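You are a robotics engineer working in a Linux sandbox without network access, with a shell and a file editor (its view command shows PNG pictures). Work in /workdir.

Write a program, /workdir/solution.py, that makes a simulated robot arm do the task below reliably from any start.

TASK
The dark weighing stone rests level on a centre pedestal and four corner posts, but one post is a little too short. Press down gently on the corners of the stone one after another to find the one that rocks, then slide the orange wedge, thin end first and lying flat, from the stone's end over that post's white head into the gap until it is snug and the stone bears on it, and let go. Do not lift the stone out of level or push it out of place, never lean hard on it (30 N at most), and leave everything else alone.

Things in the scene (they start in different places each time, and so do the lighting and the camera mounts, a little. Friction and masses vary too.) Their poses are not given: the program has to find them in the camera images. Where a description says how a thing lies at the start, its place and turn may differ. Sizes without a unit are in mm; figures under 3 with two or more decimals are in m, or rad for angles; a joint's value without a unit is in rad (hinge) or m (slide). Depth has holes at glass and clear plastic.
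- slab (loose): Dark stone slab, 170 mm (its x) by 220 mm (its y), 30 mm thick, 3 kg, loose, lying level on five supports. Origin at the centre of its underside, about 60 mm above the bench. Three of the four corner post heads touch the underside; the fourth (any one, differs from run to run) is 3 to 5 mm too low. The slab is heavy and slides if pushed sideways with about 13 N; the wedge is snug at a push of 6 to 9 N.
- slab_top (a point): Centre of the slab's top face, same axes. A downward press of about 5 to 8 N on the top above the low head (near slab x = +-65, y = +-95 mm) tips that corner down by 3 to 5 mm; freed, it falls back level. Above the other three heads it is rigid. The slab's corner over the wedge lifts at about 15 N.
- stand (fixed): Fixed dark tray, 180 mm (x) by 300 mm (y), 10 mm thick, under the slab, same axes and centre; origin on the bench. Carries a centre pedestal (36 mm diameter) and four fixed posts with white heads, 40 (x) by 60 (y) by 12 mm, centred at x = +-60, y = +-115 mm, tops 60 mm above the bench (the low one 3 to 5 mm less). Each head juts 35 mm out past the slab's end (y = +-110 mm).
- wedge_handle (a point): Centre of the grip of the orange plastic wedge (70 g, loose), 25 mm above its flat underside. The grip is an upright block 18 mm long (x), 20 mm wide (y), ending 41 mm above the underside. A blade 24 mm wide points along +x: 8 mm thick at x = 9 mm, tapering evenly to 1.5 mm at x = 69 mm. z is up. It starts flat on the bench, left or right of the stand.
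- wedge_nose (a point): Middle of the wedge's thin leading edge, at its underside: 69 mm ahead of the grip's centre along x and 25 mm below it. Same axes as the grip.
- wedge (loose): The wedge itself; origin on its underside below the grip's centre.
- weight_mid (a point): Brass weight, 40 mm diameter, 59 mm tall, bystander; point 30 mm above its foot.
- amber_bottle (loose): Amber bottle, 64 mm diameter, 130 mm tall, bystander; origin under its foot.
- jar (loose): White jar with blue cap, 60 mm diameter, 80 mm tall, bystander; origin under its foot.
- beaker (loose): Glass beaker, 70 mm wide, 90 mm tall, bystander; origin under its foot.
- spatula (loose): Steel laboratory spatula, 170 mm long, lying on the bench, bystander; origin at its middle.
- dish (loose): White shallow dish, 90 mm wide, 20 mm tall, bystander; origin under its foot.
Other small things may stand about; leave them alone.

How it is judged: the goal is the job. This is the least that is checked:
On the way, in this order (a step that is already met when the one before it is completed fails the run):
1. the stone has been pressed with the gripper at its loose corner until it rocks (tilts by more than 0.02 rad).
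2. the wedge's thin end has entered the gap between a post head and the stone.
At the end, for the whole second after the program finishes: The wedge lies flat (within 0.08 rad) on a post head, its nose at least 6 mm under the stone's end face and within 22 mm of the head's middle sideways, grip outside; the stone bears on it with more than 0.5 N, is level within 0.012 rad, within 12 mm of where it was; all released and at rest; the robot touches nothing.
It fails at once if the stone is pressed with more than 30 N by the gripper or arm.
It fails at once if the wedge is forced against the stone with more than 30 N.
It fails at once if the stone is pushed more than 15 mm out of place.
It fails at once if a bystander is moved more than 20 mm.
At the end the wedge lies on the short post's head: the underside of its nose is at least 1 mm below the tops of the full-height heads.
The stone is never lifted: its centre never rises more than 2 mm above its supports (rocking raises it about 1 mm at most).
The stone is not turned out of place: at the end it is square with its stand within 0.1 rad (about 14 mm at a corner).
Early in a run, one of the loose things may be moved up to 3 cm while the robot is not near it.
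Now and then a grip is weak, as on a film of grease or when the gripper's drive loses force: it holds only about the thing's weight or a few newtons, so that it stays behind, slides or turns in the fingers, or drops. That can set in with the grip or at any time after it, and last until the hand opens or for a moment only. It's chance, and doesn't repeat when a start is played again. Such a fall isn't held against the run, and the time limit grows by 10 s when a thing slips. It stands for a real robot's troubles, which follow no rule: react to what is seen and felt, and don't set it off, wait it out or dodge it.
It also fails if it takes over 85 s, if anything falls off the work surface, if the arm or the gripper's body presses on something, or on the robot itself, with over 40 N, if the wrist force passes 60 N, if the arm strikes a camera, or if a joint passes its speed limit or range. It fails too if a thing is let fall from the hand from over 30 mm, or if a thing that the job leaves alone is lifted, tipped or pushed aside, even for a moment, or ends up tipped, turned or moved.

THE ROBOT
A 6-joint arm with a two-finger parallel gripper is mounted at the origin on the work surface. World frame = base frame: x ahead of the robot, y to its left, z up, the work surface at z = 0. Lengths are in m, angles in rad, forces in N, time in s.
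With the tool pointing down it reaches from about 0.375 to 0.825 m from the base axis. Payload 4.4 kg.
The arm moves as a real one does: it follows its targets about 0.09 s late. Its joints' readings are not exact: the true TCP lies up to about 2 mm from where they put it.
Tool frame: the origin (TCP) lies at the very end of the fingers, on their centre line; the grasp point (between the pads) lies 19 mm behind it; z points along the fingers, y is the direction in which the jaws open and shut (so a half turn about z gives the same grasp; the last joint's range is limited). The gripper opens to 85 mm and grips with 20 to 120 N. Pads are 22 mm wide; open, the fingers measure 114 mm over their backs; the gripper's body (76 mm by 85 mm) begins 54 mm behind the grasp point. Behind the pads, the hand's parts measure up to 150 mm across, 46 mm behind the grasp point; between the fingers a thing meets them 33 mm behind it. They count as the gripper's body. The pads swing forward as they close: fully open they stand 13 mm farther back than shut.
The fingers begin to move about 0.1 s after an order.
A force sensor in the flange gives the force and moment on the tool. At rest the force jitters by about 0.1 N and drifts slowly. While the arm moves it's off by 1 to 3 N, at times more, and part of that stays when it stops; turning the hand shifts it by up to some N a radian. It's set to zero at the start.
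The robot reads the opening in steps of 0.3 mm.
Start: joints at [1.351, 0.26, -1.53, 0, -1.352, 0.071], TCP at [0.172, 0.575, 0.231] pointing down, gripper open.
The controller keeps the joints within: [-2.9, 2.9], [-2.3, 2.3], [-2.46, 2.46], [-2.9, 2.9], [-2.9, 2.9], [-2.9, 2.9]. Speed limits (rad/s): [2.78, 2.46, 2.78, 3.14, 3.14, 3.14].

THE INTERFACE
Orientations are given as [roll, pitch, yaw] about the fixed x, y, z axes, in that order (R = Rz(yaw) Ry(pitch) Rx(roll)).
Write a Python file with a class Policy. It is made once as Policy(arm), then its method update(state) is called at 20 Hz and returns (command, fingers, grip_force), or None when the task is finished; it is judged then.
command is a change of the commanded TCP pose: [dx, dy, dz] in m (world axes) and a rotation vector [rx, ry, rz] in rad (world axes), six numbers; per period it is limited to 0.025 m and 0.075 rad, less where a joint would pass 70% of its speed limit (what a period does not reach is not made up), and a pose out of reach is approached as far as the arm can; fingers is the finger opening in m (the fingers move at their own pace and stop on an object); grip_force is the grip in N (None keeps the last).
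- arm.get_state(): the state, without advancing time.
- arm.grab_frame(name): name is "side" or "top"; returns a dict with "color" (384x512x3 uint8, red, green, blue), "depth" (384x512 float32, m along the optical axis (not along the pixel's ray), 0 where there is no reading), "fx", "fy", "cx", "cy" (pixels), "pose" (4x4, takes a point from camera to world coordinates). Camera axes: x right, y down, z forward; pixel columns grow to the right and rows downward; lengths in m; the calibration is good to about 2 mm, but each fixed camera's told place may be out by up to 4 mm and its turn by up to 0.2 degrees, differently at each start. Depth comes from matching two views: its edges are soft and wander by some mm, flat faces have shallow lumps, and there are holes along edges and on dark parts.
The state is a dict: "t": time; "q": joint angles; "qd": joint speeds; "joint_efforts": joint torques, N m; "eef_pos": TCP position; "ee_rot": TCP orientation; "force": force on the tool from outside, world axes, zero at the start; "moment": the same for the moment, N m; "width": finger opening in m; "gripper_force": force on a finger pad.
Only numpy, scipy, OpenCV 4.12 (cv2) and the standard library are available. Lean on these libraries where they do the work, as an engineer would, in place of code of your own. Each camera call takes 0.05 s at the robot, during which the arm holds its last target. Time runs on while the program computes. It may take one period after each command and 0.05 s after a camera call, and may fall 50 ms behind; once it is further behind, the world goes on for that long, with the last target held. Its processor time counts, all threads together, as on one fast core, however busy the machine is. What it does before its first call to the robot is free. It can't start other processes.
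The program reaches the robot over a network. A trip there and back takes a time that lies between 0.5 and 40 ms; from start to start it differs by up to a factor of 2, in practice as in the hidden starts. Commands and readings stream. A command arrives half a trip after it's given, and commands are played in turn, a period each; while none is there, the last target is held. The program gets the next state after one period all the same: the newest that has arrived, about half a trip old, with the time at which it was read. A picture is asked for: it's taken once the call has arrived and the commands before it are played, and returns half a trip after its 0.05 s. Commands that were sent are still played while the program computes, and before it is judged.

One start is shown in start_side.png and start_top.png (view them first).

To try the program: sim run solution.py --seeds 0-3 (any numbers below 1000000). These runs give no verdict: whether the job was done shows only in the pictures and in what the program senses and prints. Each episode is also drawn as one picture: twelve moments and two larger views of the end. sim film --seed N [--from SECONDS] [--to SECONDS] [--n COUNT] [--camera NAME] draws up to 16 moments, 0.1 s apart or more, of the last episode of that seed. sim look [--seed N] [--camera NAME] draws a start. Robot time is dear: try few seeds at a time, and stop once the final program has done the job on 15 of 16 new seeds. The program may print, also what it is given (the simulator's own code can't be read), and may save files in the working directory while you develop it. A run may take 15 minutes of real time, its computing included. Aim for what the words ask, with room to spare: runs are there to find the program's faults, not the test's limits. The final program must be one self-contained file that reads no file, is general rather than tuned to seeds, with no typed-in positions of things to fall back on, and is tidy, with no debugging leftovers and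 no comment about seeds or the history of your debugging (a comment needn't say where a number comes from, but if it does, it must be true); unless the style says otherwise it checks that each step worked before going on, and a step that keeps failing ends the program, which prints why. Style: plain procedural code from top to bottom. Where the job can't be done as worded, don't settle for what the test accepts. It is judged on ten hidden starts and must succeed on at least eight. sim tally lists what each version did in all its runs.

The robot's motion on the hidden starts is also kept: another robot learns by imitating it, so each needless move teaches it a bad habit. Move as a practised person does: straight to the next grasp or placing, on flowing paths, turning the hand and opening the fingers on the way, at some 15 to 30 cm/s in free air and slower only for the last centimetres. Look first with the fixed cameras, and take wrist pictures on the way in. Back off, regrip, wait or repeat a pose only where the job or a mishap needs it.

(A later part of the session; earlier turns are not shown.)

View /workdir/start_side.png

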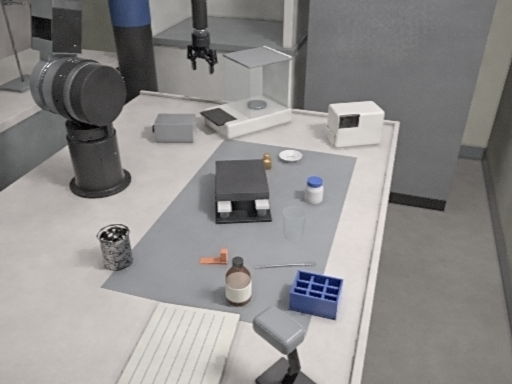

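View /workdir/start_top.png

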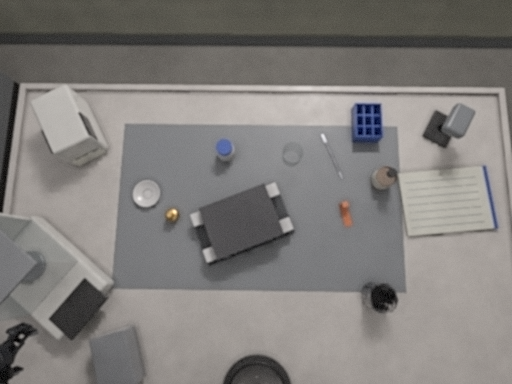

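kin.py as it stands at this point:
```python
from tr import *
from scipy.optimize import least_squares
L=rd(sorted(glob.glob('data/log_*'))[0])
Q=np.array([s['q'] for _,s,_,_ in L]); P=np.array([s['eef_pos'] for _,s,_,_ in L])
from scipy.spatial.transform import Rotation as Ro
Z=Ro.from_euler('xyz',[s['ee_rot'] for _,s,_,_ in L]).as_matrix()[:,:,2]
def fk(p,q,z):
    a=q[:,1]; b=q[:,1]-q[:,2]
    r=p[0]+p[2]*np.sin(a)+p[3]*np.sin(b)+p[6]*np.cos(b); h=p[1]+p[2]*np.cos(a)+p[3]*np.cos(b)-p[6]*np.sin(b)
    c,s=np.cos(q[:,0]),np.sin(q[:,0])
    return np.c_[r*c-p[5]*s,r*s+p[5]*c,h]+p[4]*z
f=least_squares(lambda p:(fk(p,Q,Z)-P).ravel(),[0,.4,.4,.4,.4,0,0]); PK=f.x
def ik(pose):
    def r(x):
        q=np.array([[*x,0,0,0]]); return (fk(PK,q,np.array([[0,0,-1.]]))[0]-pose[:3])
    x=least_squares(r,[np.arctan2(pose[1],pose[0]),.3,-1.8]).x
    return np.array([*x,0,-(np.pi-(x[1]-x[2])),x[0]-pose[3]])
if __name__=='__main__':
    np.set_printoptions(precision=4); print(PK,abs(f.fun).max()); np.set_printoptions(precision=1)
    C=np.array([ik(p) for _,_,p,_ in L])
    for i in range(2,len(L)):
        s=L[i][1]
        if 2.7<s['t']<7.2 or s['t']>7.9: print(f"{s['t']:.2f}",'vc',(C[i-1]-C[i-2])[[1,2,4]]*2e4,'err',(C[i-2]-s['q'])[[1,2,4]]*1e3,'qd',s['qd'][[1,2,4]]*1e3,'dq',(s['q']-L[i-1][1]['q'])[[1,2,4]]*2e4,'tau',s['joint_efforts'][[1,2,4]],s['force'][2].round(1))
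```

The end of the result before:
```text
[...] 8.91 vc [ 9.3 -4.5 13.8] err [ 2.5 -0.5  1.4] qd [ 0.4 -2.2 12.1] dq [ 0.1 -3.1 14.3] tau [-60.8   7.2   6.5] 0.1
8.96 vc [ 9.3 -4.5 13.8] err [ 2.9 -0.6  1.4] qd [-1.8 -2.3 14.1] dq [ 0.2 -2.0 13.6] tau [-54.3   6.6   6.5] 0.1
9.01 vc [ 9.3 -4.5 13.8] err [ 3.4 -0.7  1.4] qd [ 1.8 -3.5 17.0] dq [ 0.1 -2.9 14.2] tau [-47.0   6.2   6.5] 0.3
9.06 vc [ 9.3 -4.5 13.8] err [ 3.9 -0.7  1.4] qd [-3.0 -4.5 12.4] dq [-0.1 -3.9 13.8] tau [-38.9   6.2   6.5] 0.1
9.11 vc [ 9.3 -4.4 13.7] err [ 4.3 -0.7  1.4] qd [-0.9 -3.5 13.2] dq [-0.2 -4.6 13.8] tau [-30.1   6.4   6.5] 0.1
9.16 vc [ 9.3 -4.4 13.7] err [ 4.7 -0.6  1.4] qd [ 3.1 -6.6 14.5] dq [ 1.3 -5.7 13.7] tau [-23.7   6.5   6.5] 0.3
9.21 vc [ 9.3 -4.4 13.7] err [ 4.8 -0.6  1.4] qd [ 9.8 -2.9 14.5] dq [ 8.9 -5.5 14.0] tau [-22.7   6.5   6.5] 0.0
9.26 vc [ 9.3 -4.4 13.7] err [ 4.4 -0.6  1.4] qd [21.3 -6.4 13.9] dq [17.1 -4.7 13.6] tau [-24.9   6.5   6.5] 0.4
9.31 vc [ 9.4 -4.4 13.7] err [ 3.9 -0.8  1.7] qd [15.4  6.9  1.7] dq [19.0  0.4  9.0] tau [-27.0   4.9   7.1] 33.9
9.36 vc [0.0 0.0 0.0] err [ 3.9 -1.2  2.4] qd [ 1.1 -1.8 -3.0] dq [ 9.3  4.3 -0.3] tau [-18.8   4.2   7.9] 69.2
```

```bash
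cd /workdir; cat > idn.py <<'E'
from kin import *
from scipy.signal import lfilter
np.set_printoptions(precision=3,floatmode='maxprec')
L=L[1:]; T=np.array([s['t'] for _,s,_,_ in L]); Q=np.array([s['q'] for _,s,_,_ in L]); V=np.array([s['qd'] for _,s,_,_ in L]); U=np.array([s['joint_efforts'] for _,s,_,_ in L])
C=np.array([ik(p) for _,_,p,_ in L]); C[:,4]=-(np.pi-(C[:,1]-C[:,2]))
print(T[:4],C[0],Q[0])
# regress torque increments
for j in (0,1,2,4):
    rows=[];y=[];ts=[]
    for i in range(8,len(L)):
        if np.abs(C[i-3:i]-C[i-4:i-1]).max(1).min()<1e-7: continue
        a,b=Q[i,1],Q[i,1]-Q[i,2]; a0,b0=Q[i-1,1],Q[i-1,1]-Q[i-1,2]
        qm=(Q[i,j]+Q[i-1,j])/2-(V[i,j]-V[i-1,j])*.05/12
        rows.append([C[i-2,j]-qm,*(C[i-k,j]-C[i-k-1,j] for k in range(1,6)),Q[i,j]-Q[i-1,j],V[i,j]-V[i-1,j],np.sin(a)-np.sin(a0),np.sin(b)-np.sin(b0)]); y.append(U[i,j]-U[i-1,j]); ts.append(T[i])
    A=np.array(rows);y=np.array(y); c=np.linalg.lstsq(A,y,rcond=None)[0]; r=y-A@c
    print(j,c,r.std(),y.std()); print([(round(ts[k],2),round(r[k],1)) for k in np.argsort(-abs(r))[:8]])
# dynamics
Acc=np.gradient(V,T,axis=0); Fz=np.array([s['force'][2] for _,s,_,_ in L])
a=Q[:,1]; b=Q[:,1]-Q[:,2]
for j in (0,1,2,4):
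    m=(abs(V[:,j])>.012)&(abs(Fz)<2.5); m&=np.roll(m,1)&np.roll(m,-1)
    cols={0:[Acc[:,0]],4:[Acc[:,4]],1:[Acc[:,1],Acc[:,2],Acc[:,1]*np.cos(Q[:,2]),Acc[:,2]*np.cos(Q[:,2]),np.sin(a),np.sin(b)],2:[Acc[:,1],Acc[:,2],Acc[:,1]*np.cos(Q[:,2]),np.sin(b)]}[j]
    A=np.c_[np.sign(V[:,j]),V[:,j],np.array(cols).T][m]; c=np.linalg.lstsq(A,U[m,j],rcond=None)[0]; print(j,c,(U[m,j]-A@c).std(),m.sum())
E
python3 idn.py
```

```text
[0.158 0.208 0.258 0.308] [ 1.347  0.254 -1.539  0.    -1.349  0.067] [ 1.351  0.261 -1.53   0.    -1.352  0.071]
0 [  404.172  2902.295  2811.563 -2345.377  1533.071  -643.047 -4774.746  -330.396    36.851   209.837] 1.6906354168692208 4.230318684050716
[(np.float64(7.21), np.float64(-5.1)), (np.float64(2.96), np.float64(5.1)), (np.float64(8.16), np.float64(4.9)), (np.float64(8.11), np.float64(4.5)), (np.float64(2.71), np.float64(-4.3)), (np.float64(8.06), np.float64(4.2)), (np.float64(7.31), np.float64(4.0)), (np.float64(4.76), np.float64(-3.7))]
1 [  452.473  2900.807  7441.766 -3443.742 -2208.998  2095.745 -5523.182  -472.772 -2087.386     1.233] 4.403063990781504 21.504917738247048
[(np.float64(7.21), np.float64(-14.2)), (np.float64(5.46), np.float64(-12.9)), (np.float64(7.16), np.float64(-10.7)), (np.float64(2.86), np.float64(10.6)), (np.float64(7.86), np.float64(10.1)), (np.float64(7.26), np.float64(-9.8)), (np.float64(7.31), np.float64(9.7)), (np.float64(5.51), np.float64(-9.6))]
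2 [  173.961  1940.422  2751.799  -432.34    573.709   -33.273 -3886.638  -224.338 -1235.061 -2686.339] 1.1171872953509425 7.621147227673186
[(np.float64(6.56), np.float64(4.1)), (np.float64(4.81), np.float64(3.4)), (np.float64(7.91), np.float64(2.7)), (np.float64(9.31), np.float64(2.6)), (np.float64(5.56), np.float64(-2.4)), (np.float64(3.11), np.float64(2.3)), (np.float64(8.56), np.float64(-2.2)), (np.float64(7.86), np.float64(2.2))]
4 [   55.147   260.771   683.831    10.267   298.989   -21.401 -1267.218   -26.956    12.052    94.149] 0.2878323499482907 1.3661791469195679
[(np.float64(7.21), np.float64(-1.6)), (np.float64(7.86), np.float64(1.2)), (np.float64(7.26), np.float64(-1.1)), (np.float64(4.66), np.float64(-0.9)), (np.float64(7.16), np.float64(-0.8)), (np.float64(7.91), np.float64(0.7)), (np.float64(7.01), np.float64(-0.6)), (np.float64(5.41), np.float64(-0.6))]
0 [20.755 17.729 21.589] 1.089439760058414 79
1 [ 35.25   41.112  66.482  -3.352   5.392  -7.389 -79.546 -37.181] 2.123077408495203 89
2 [26.645 31.412 -1.938 20.677 -0.925 36.792] 0.6022030934400404 63
4 [6.501 1.581 0.626] 0.09142916133014438 123
```

```bash
cd /workdir; cat > idn2.py <<'E'
from kin import *
from scipy.signal import lfilter
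from scipy.interpolate import CubicHermiteSpline
import cv2
np.set_printoptions(precision=4,floatmode='maxprec')
T=np.array([s['t'] for _,s,_,_ in L]); Q=np.array([s['q'] for _,s,_,_ in L]); V=np.array([s['qd'] for _,s,_,_ in L]); U=np.array([s['joint_efforts'] for _,s,_,_ in L])
C=np.array([ik(p) for _,_,p,_ in L]); T[0]=T[1]-.05
h=.005; t=np.arange(T[0],T[-1]+1e-6,h); idx=np.round((T-T[0])/h).astype(int)
a=Q[:,1]; b=Q[:,1]-Q[:,2]; G={0:0*a,1:-79.5*np.sin(a)-37*np.sin(b),2:37*np.sin(b),4:0*a}
img=np.full((1600,1600,3),255,'u1')
for n,j in enumerate((0,1,2,4)):
    q=CubicHermiteSpline(T,Q[:,j],V[:,j])(t)
    def model(p,full=False):
        d,tf,kp,kd,kf,ki,lim,off,emax,i0=p
        r0=np.interp(t-d,np.r_[T[0],T+.05],np.r_[Q[0,j],C[:,j]])+off*1e-3
        al=np.exp(-h/tf); r=lfilter([1-al],[1,-al],r0-r0[0])+r0[0]; rd=np.gradient(r,h)
        e=r-q; I=np.zeros(len(t)); x=i0
        for k in range(len(t)):
            if abs(rd[k])>1e-3: x=min(lim,max(-lim,x+ki*1e3*h*min(emax*1e-3,max(-emax*1e-3,e[k]))))
            I[k]=x
        pd=kp*1e3*e[idx]-kd*1e2*V[:,j]+kf*1e2*rd[idx]+G[j]
        return (U[:,j]-pd,I[idx],e[idx],rd[idx]) if full else (pd+I[idx]-U[:,j])
    s={0:.7,1:1,2:.6,4:.2}[j]
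    f=min((least_squares(model,[.0,.03,5.5*s,5*s,3*s,k*s,l*s,0,10,0],x_scale=[.01,.01,1,1,1,10,10,1,3,5],loss='soft_l1',max_nfev=60) for k,l in((39,60),(10,200))),key=lambda f:f.cost)
    print(j,f.x,f.fun.std())
    R,I,e,rd_=model(f.x,True)
    for y,c in((R,(0,0,0)),(I,(0,0,255)),(e*5e3*s,(255,0,0)),(rd_*100*s,(0,180,0)),(0*R,(200,200,200))):
        cv2.polylines(img,[np.c_[T*170,n*400+200-y/s*1.5].astype('i4')],False,c,1,cv2.LINE_AA)
cv2.imwrite('a.png',img)
E
python3 idn2.py
```

View /workdir/a.png

```text
0 [-0.0074  0.0354  0.5884  3.2653  3.1063 55.7815 21.971   2.7399  9.9878 -4.4904] 4.816156540032407
1 [ -0.0999   0.1576   5.4421   1.5427  -0.6099  70.0919 200.      -1.0178   0.9057   0.0647] 14.731462852045697
2 [ -0.0064   0.0331   4.5086   2.3774  -0.1223  13.564  120.       0.675    0.7508 -15.4424] 4.1923859018220275
4 [-0.035   0.0001  0.2878  0.2026 -0.1596  6.7033  5.406   2.7189 21.4102 -3.51  ] 0.7204189966856058
numpy/lib/_function_base_impl.py:1305: RuntimeWarning: invalid value encountered in subtract
  out[tuple(slice1)] = (f[tuple(slice4)] - f[tuple(slice2)]) / (2. * ax_dx)
numpy/lib/_function_base_impl.py:1305: RuntimeWarning: overflow encountered in divide
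  out[tuple(slice1)] = (f[tuple(slice4)] - f[tuple(slice2)]) / (2. * ax_dx)
numpy/lib/_function_base_impl.py:1334: RuntimeWarning: invalid value encountered in scalar subtract
  out[tuple(slice1)] = (f[tuple(slice2)] - f[tuple(slice3)]) / dx_n
/workdir/idn2.py:21: RuntimeWarning: overflow encountered in multiply
  pd=kp*1e3*e[idx]-kd*1e2*V[:,j]+kf*1e2*rd[idx]+G[j]
/workdir/idn2.py:21: RuntimeWarning: invalid value encountered in add
  pd=kp*1e3*e[idx]-kd*1e2*V[:,j]+kf*1e2*rd[idx]+G[j]
```

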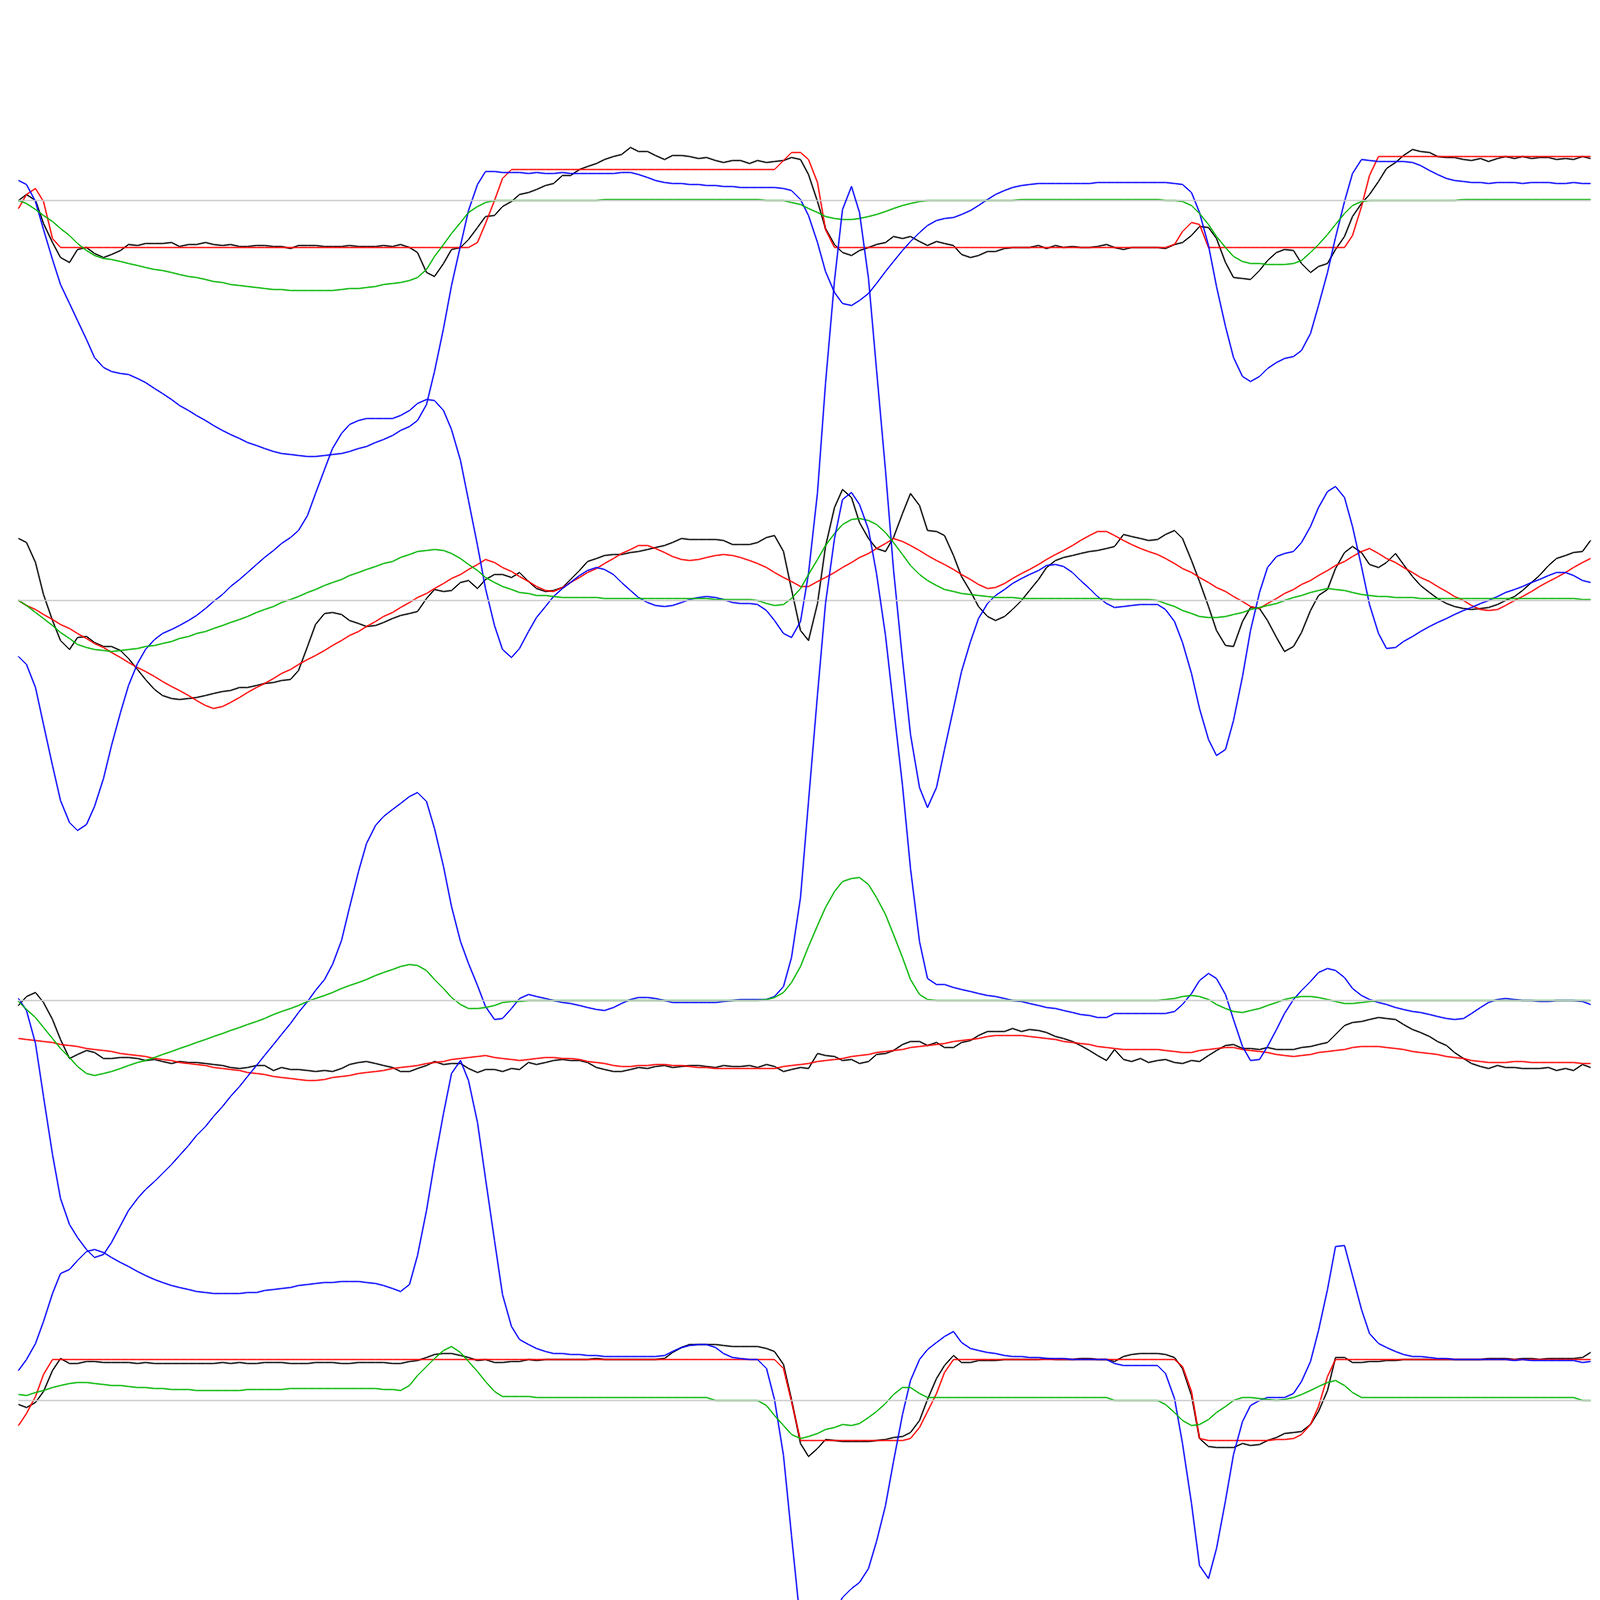

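```bash
cd /workdir; python3 - <<'E'
s=open('idn2.py').read()
s=s.replace("d,tf,kp,kd,kf,ki,lim,off,emax,i0=p","d,tf,kp,kd,kf,ki,lim,off,beta,i0,g0=p")
s=s.replace("if abs(rd[k])>1e-3: x=min(lim,max(-lim,x+ki*1e3*h*min(emax*1e-3,max(-emax*1e-3,e[k]))))","if mv[k]: x=min(lim,max(-lim,x+ki*1e3*h*(e[k]-beta*qd[k])))")
s=s.replace("    def model","    qd=np.gradient(q,h); mv=np.interp(t-.025,T,np.r_[1,np.abs(np.diff(C,axis=0)).max(1)>1e-8])>.5\n    def model")
s=s.replace("+G[j]\n","+G[j]+g0\n")
i=s.index("    f=min(("); k=s.index("    print(j")
s=s[:i]+"    f=min((least_squares(model,[.0,tf,6*s,4*s,0,39*s,[21,35,26,0,6.5][j],0,be,0,0],x_scale=[.01,.01,1,1,1,10,10,1,.01,5,1],bounds=([-.03,.002,0,0,-20,0,0,-1.5,-.1,-50,-9],[.1,.1,30,30,20,200,100,1.5,.2,50,9]),loss='soft_l1',max_nfev=60) for tf,be in((.01,0),(.03,.05),(.01,.07))),key=lambda f:f.cost)\n"+s[k:]
s=s.replace("(e*5e3*s,(255,0,0)),","")
open('idn2.py','w').write(s)
E
python3 idn2.py
```

View /workdir/a.png

```text
0 [ 0.005   0.0077  0.4921  2.8817  2.6961 28.4305 21.2857  0.5167  0.0516 -0.5909  0.2264] 3.017369253910379
1 [ 0.005   0.0046  4.3016  4.4945  1.0609 29.8948 37.4052 -0.1464  0.0565  9.9479 -5.3222] 20.57020651839895
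2 [ 0.04    0.0039  2.7163  2.3378  1.4474 55.6483 11.7669 -1.026   0.0459 20.2709 -8.9999] 5.696318019952261
4 [-0.02    0.0059  0.3256  0.219  -0.1291  9.2359  5.1871  1.5     0.0764 -3.4189  0.4285] 0.7363712652484907
```

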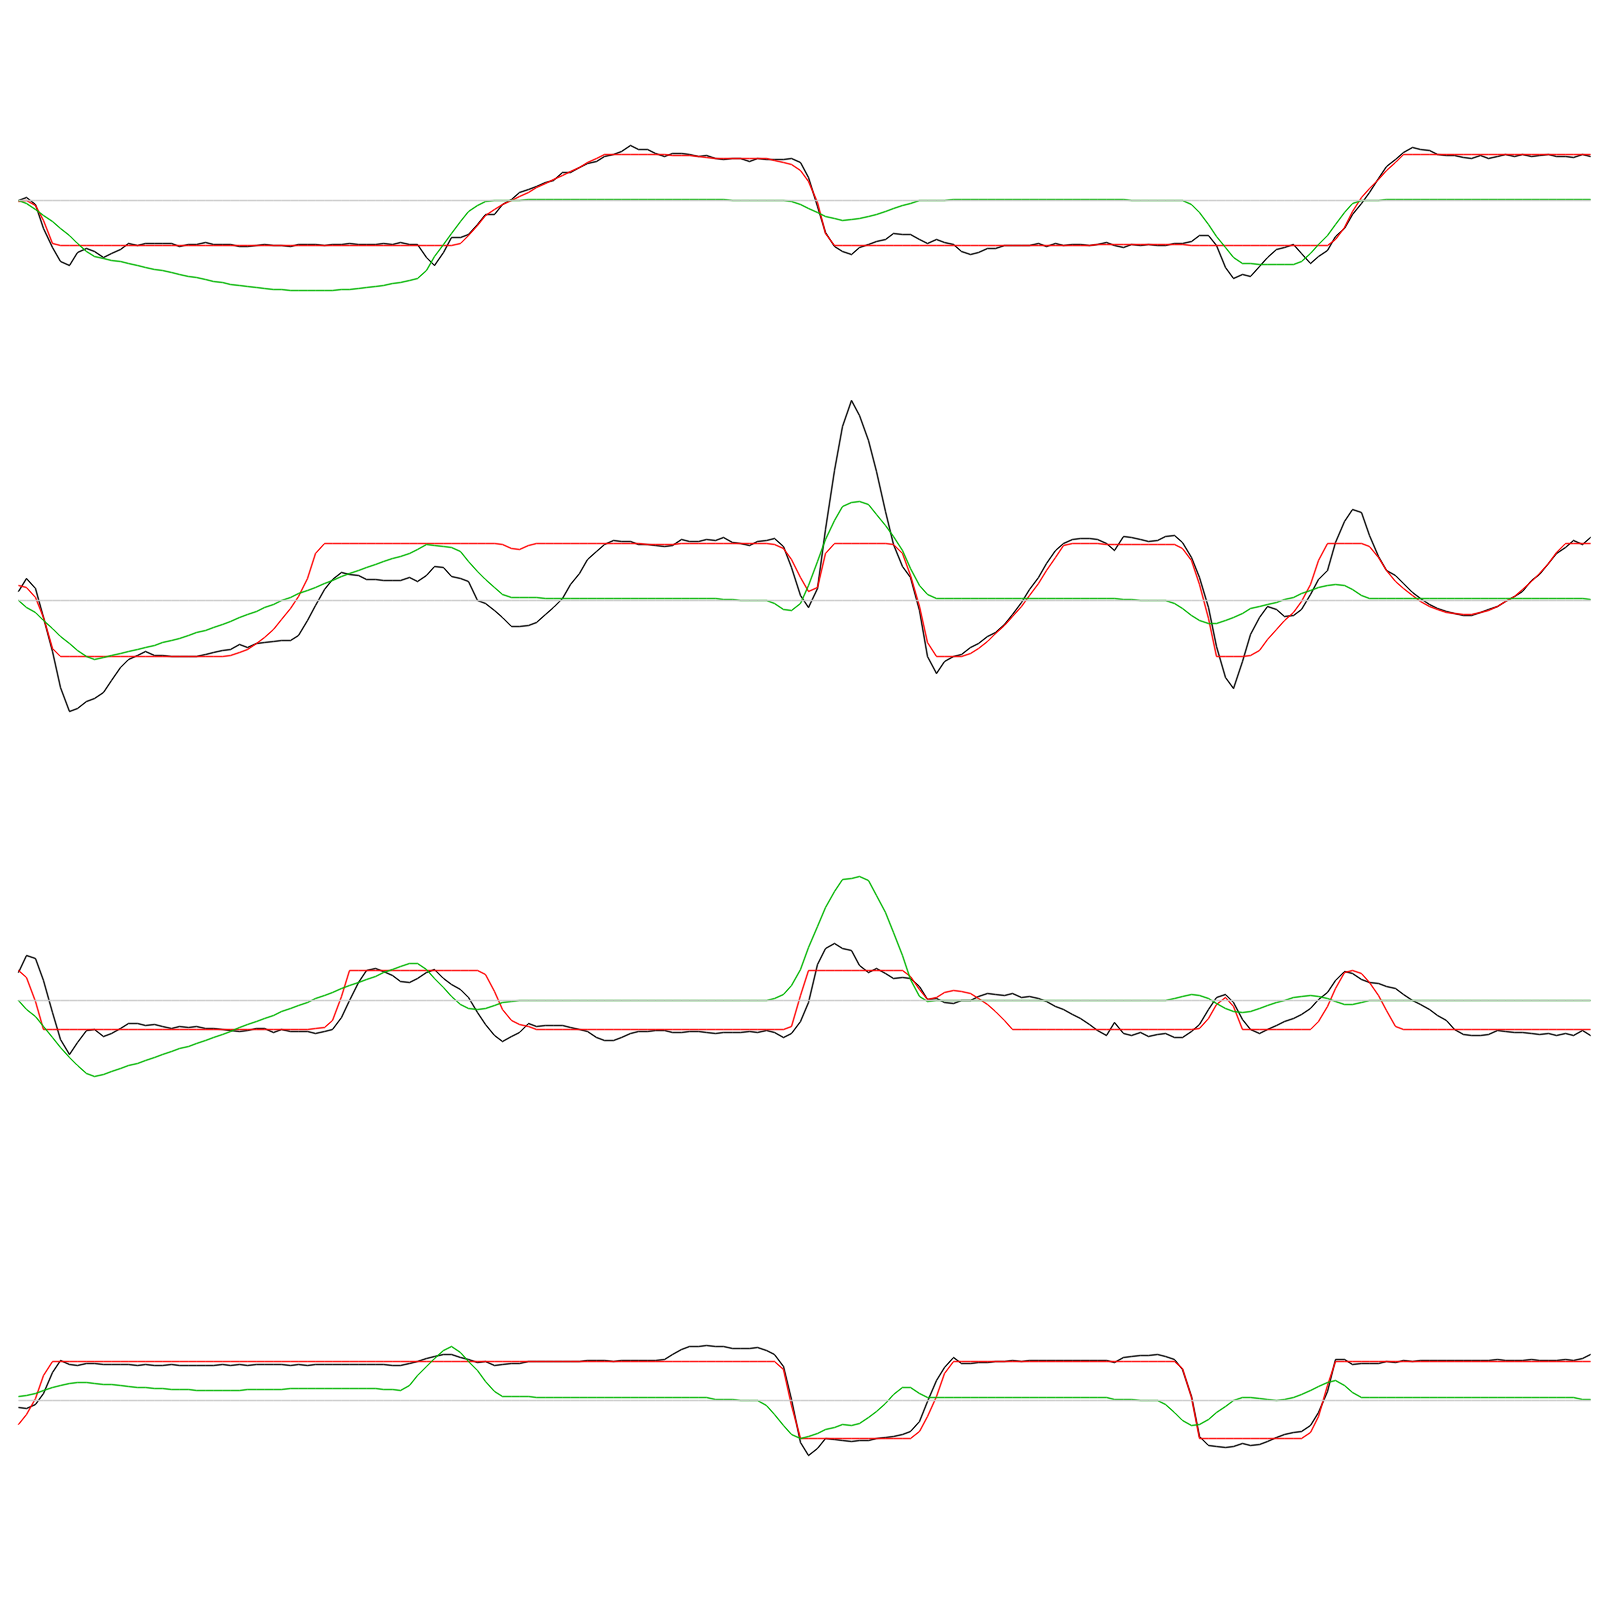

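```bash
cd /workdir; cat > idn3.py <<'E'
from kin import *
from scipy.signal import lfilter
from scipy.interpolate import CubicHermiteSpline
import cv2
np.set_printoptions(precision=4,floatmode='maxprec')
T=np.array([s['t'] for _,s,_,_ in L]); Q=np.array([s['q'] for _,s,_,_ in L]); V=np.array([s['qd'] for _,s,_,_ in L]); U=np.array([s['joint_efforts'] for _,s,_,_ in L])
C=np.array([ik(p) for _,_,p,_ in L]); T[0]=T[1]-.05
h=.005; t=np.arange(T[0],T[-1]+1e-6,h); idx=np.round((T-T[0])/h).astype(int)
a=Q[:,1]; b=Q[:,1]-Q[:,2]; G={0:0*a,1:-79.5*np.sin(a)-37*np.sin(b),2:37*np.sin(b),4:0*a}
img=np.full((1600,1600,3),255,'u1')
for n,j in enumerate((0,1,2,4)):
    q=CubicHermiteSpline(T,Q[:,j],V[:,j])(t); qd=np.gradient(q,h)
    def model(p,full=False):
        d,tf,kp,kd,kf,ki,lim,off,beta,g0=p
        r0=np.interp(t-d,np.r_[T[0],T+.05],np.r_[Q[0,j],C[:,j]])+off*1e-3
        al=np.exp(-h/tf); r=lfilter([1-al],[1,-al],r0-r0[0])+r0[0]; rd=np.gradient(r,h)
        e=r-q; I=np.zeros(len(t)); x=0; inc=(ki*1e3*h*(e-beta*qd)).tolist()
        for k in range(len(t)):
            x=min(lim,max(-lim,x+inc[k])); I[k]=x
        pd=kp*1e3*e[idx]-kd*1e2*V[:,j]+kf*1e2*rd[idx]+G[j]+g0
        return (U[:,j]-pd,I[idx],e[idx],rd[idx]) if full else (pd+I[idx]-U[:,j])[8:]
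    s={0:.7,1:1,2:.6,4:.2}[j]; rng=np.random.default_rng(0)
    f=min((least_squares(model,[rng.uniform(-.01,.02),rng.uniform(.003,.03),rng.uniform(4,8)*s,rng.uniform(2,6)*s,0,39*s,[21,35,26,0,6.5][j],0,rng.uniform(0,.07),0],x_scale=[.01,.01,1,1,1,10,10,1,.01,1],bounds=([-.04,.002,3*s,0,-20,0,0,-1.5,-.1,-5],[.1,.1,30,30,20,200,100,1.5,.2,5]),loss='soft_l1',max_nfev=60) for _ in range(12)),key=lambda f:f.cost)
    print(j,f.x,f.fun.std())
    R,I,e,rd_=model(f.x,True)
    for y,c in((R,(0,0,0)),(I,(0,0,255)),(rd_*100*s,(0,180,0)),(0*R,(200,200,200))):
        cv2.polylines(img,[np.c_[T*170,n*400+200-y/s*1.5].astype('i4')],False,c,1,cv2.LINE_AA)
cv2.imwrite('a.png',img)
E
python3 idn3.py
```

View /workdir/a.png

```text
0 [ 0.      0.047   2.1     3.4251  2.7592 23.9512 20.9288  0.5922  0.0241  0.2589] 4.682495807754533
1 [ 0.005   0.002   4.0644  4.3754  1.0122 29.6824 37.4149 -0.1403  0.0591 -4.931 ] 21.180679460708667
2 [ 0.04    0.0021  2.0725  2.2682  1.6355 76.6504 16.2473 -1.3336  0.0463 -5.    ] 6.328224618924329
4 [-0.0036  0.0023  0.6     0.4013 -0.1825  6.9691  4.3759  1.4999  0.0758  0.4431] 0.7508891559200496
```

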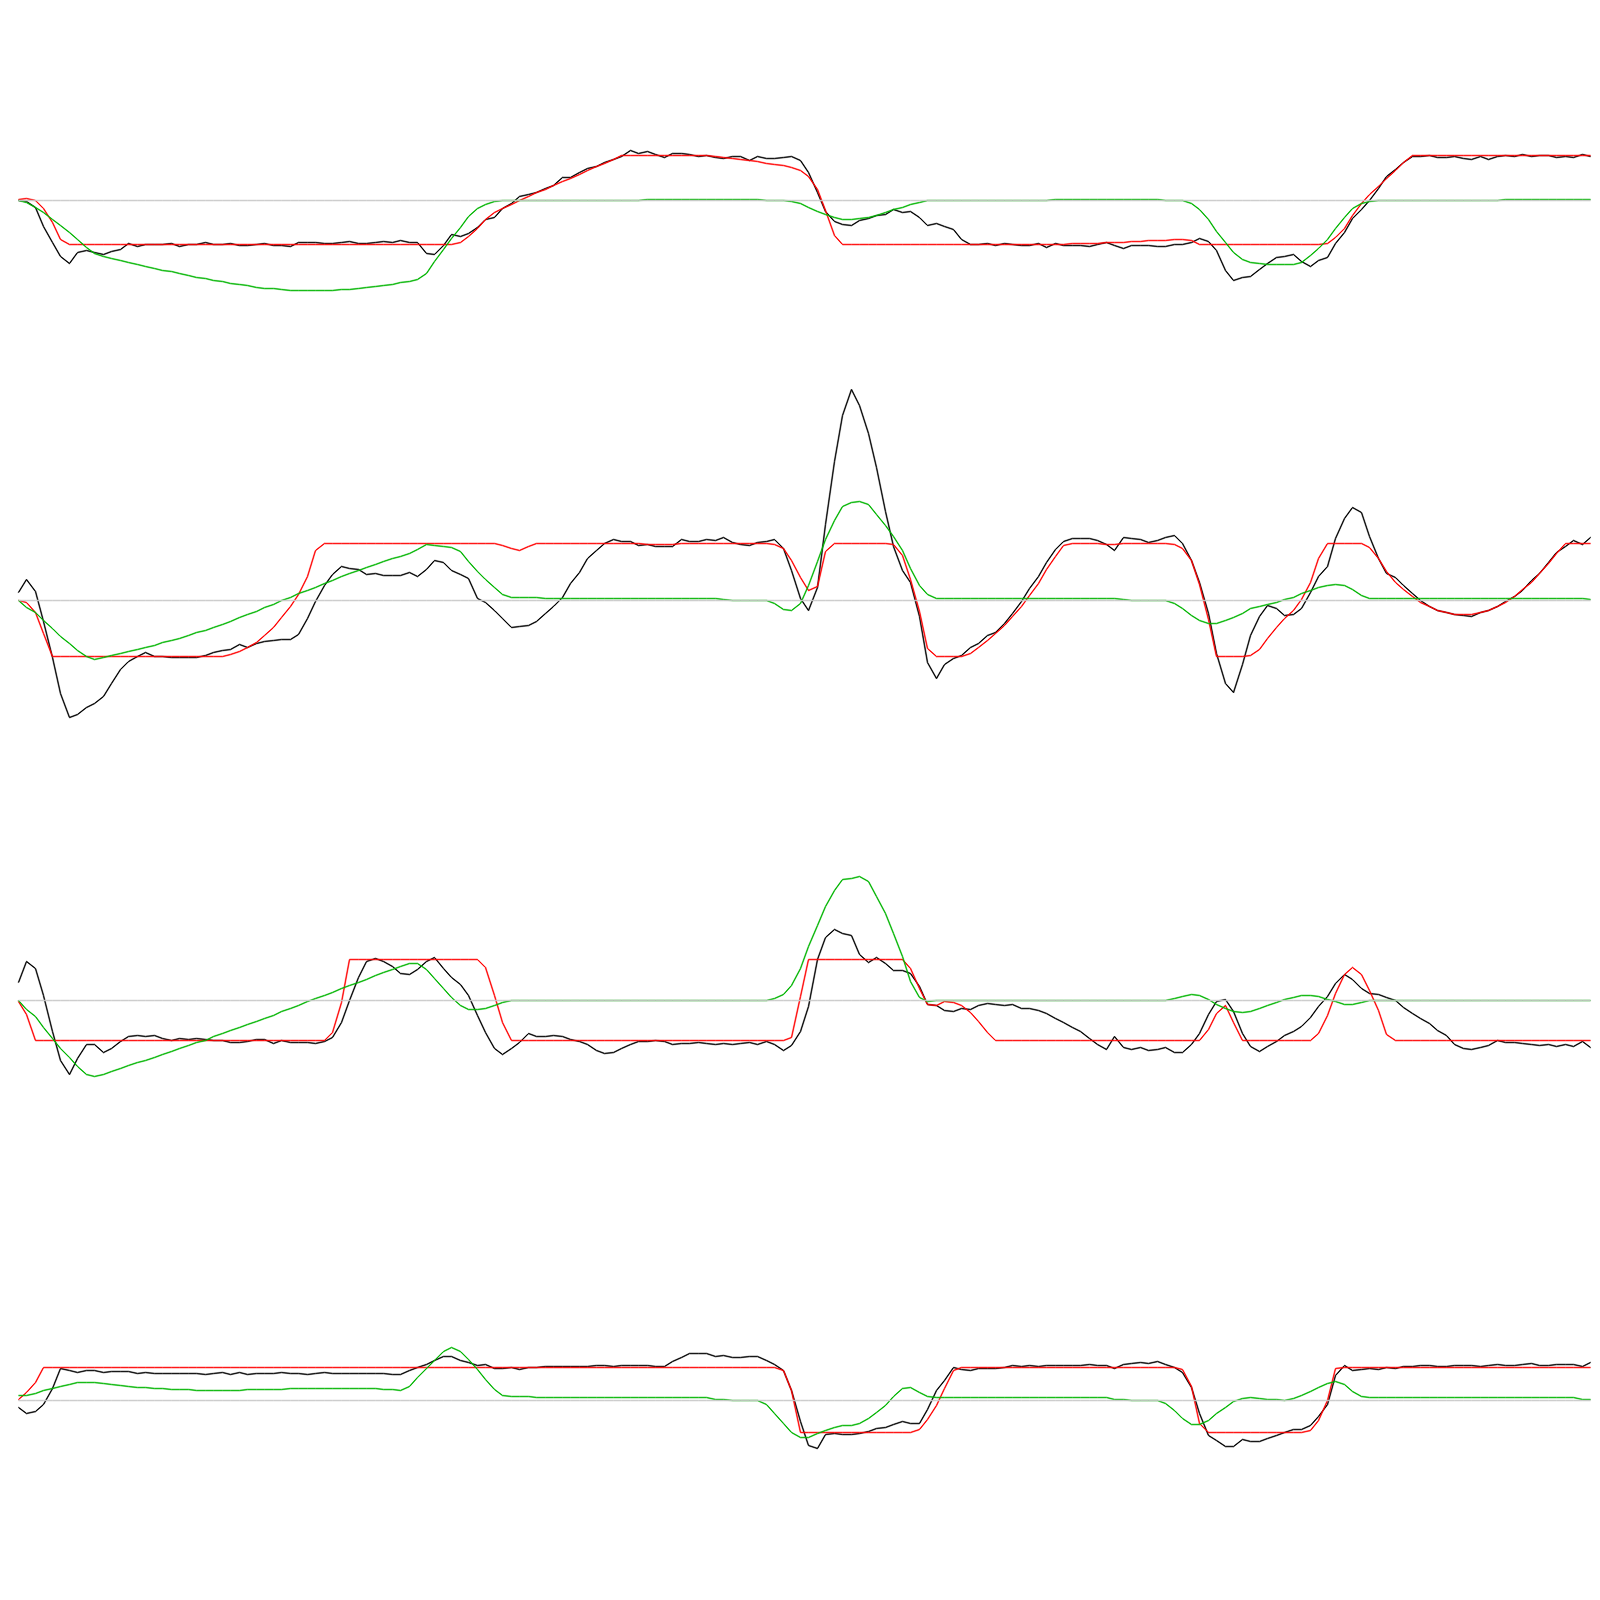

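```bash
cd /workdir; cat > idn4.py <<'E'
from kin import *
from scipy.signal import lfilter
from scipy.interpolate import CubicHermiteSpline
import cv2
np.set_printoptions(precision=4,floatmode='maxprec')
T=np.array([s['t'] for _,s,_,_ in L]); Q=np.array([s['q'] for _,s,_,_ in L]); V=np.array([s['qd'] for _,s,_,_ in L]); U=np.array([s['joint_efforts'] for _,s,_,_ in L])
C=np.array([ik(p) for _,_,p,_ in L]); T[0]=T[1]-.05
h=.005; t=np.arange(T[0],T[-1]+1e-6,h); idx=np.round((T-T[0])/h).astype(int)
a=Q[:,1]; b=Q[:,1]-Q[:,2]; G={0:0*a,1:-79.5*np.sin(a)-37*np.sin(b),2:37*np.sin(b),4:0*a}
img=np.full((1600,1600,3),255,'u1')
for n,j in enumerate((0,1,2,4)):
    q=CubicHermiteSpline(T,Q[:,j],V[:,j])(t); qd=np.gradient(q,h)
    def model(p,full=False):
        d,ki,lim,off,beta=p
        r=np.interp(t-d,np.r_[T[0],T+.05],np.r_[Q[0,j],C[:,j]])+off*1e-3
        e=r-q; I=np.zeros(len(t)); x=0; inc=(ki*1e3*h*(e-beta*qd)).tolist()
        for k in range(len(t)):
            x=min(lim,max(-lim,x+inc[k])); I[k]=x
        N=len(T); i=np.arange(8,N)
        A=np.column_stack([e[idx][i],-V[i,j],I[idx][i],np.ones(len(i)),np.sin(a[i])*(j==1)]+[(C[i-k,j]-C[i-k-1,j])/.05 for k in range(1,8)])
        y=(U[:,j]-G[j])[i]; c=np.linalg.lstsq(A,y,rcond=None)[0]
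        return (c,y-A@c+A[:,2]*c[2],A[:,2]*c[2]) if full else y-A@c
    s={0:.7,1:1,2:.6,4:.2}[j]; rng=np.random.default_rng(0)
    f=min((least_squares(model,[0,rng.uniform(10,50)*s,[21,35,26,0,6.5][j]*rng.uniform(.8,2),0,rng.uniform(0,.1)],x_scale=[.01,10,10,1,.01],max_nfev=60) for _ in range(20)),key=lambda f:f.cost)
    c,R,I=model(f.x,True)
    print(j,f.x,c.round(2),f.fun.std())
    for y,c in((R,(0,0,0)),(I,(0,0,255)),(0*R,(200,200,200))):
        cv2.polylines(img,[np.c_[T[8:]*170,n*400+200-y/s*1.5].astype('i4')],False,c,1,cv2.LINE_AA)
cv2.imwrite('a.png',img)
E
python3 idn4.py
```

View /workdir/a.png

```text
0 [   0.0321 -296.5289  179.8233    0.6112    0.0308] [127.48 236.15  -0.12  -0.35   0.   168.74 148.45  -2.15 -30.04  -0.54 -64.9   24.51] 2.0450017535155545
1 [  0.0177  87.412  101.3197  -0.7358  -0.0067] [2800.76  344.51    0.34  -13.4    39.11   32.73  384.36  -71.46   59.86 -175.72  146.29 -233.63] 8.399379870761637
2 [  0.0651 847.4097 247.0178   0.7656  -0.5971] [3318.14  249.44    0.03  -18.82    0.     94.14  127.2    15.95  -13.76   -6.12   -6.94   -2.81] 2.7637326328804024
4 [-0.0151  7.8151  5.0994  2.6349  0.0661] [300.15  25.72   1.12  -0.13   0.   -28.2   37.59 -21.1    5.08   4.56  -3.21  -3.43] 0.6327471090020494
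```

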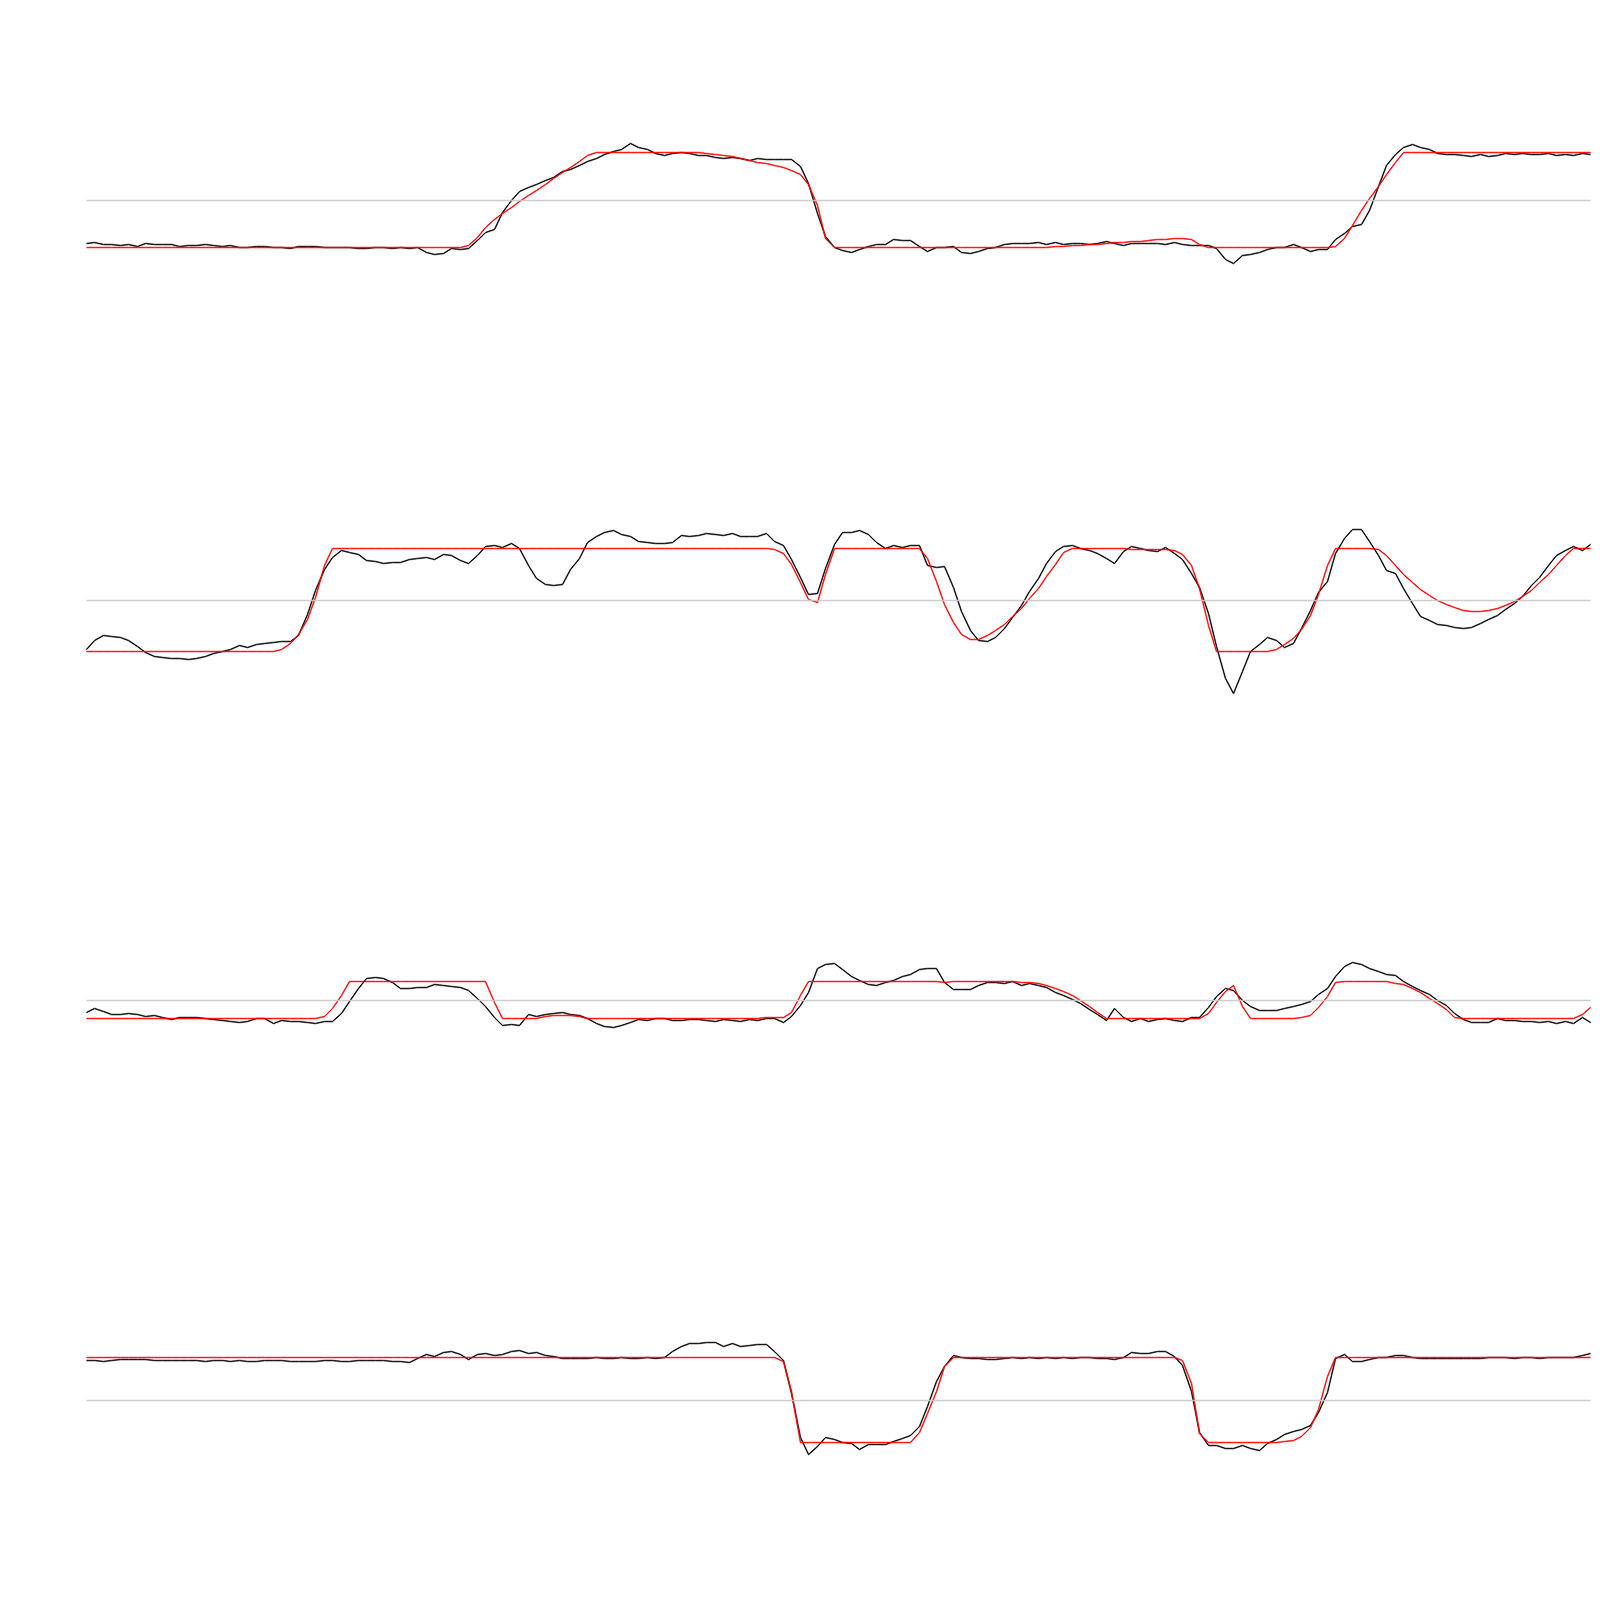

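```bash
cd /workdir; cat > idn5.py <<'E'
from kin import *
from scipy.signal import lfilter
from scipy.interpolate import CubicHermiteSpline
from scipy.optimize import differential_evolution
import cv2
np.set_printoptions(precision=4,floatmode='maxprec')
T=np.array([s['t'] for _,s,_,_ in L]); Q=np.array([s['q'] for _,s,_,_ in L]); V=np.array([s['qd'] for _,s,_,_ in L]); U=np.array([s['joint_efforts'] for _,s,_,_ in L])
C=np.array([ik(p) for _,_,p,_ in L]); T[0]=T[1]-.05
h=.01; t=np.arange(T[0],T[-1]+1e-6,h); idx=np.round((T-T[0])/h).astype(int)
a=Q[:,1]; b=Q[:,1]-Q[:,2]; G={0:0*a,1:-79.5*np.sin(a)-37*np.sin(b),2:37*np.sin(b),4:0*a}
img=np.full((1600,1600,3),255,'u1')
def lp(x,tf): al=np.exp(-h/tf); return lfilter([1-al],[1,-al],x-x[0])+x[0]
for n,j in enumerate((0,1,2,4)):
    q=CubicHermiteSpline(T,Q[:,j],V[:,j])(t); qd=np.gradient(q,h)
    def model(p,full=False):
        d,tf,d2,tf2,rate,lim,off,emax=p
        R=lambda d:np.interp(t-d,np.r_[T[0],T+.05],np.r_[Q[0,j],C[:,j]])+off*1e-3
        r=lp(R(d),tf); e=r-q; I=[]; x=0
        for v in (rate*h*np.clip((lp(R(d2),tf2)-q)*1e3,-emax,emax)).tolist():
            x=min(lim,max(-lim,x+v)); I.append(x)
        I=np.array(I); i=np.arange(8,len(T))
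        A=np.column_stack([e[idx][i],-V[i,j],I[idx][i]*1e-3,np.ones(len(i)),np.gradient(r,h)[idx][i]])
        y=(U[:,j]-G[j])[i]; c=np.linalg.lstsq(A,y,rcond=None)[0]
        return (c,y-A@c+A[:,2]*c[2],A[:,2]*c[2]) if full else (y-A@c).std()
    s={0:.7,1:1,2:.6,4:.2}[j]
    f=differential_evolution(model,[(-.03,.06),(.001,.08),(-.03,.12),(.001,.12),(5,5),(1,40),(-1.5,1.5),(1,30)],maxiter=120,popsize=12,seed=0,tol=1e-3)
    c,R,I=model(f.x,True)
    print(j,f.x,c.round(2),f.fun)
    for y,c in((R,(0,0,0)),(I,(0,0,255)),(0*R,(200,200,200))):
        cv2.polylines(img,[np.c_[T[8:]*170,n*400+200-y/s*1.5].astype('i4')],False,c,1,cv2.LINE_AA)
cv2.imwrite('a.png',img)
E
time python3 idn5.py
```

```text
0 [ 0.0177  0.0026  0.0034  0.0647  5.      3.9694  0.5227 19.6789] [ 569.34  299.84 5392.42    0.41  282.42] 3.046406996137437
1 [-0.0292  0.08   -0.03    0.001   5.     14.0866 -1.3937  2.868 ] [7378.07  318.77 2676.54   -9.68   31.39] 14.9200982693208
2 [ 0.0061  0.08   -0.03    0.001   5.      2.0396  0.7162  3.5528] [3445.26  193.16 3483.59  -19.25  205.19] 3.1401422960665655
4 [-0.0254  0.001  -0.0102  0.001   5.      2.024   1.5     6.1881] [ 357.65   25.52 2603.09    0.33  -16.46] 0.6633938365948281

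real	0m12.444s
user	0m15.322s
sys	0m0.132s
```

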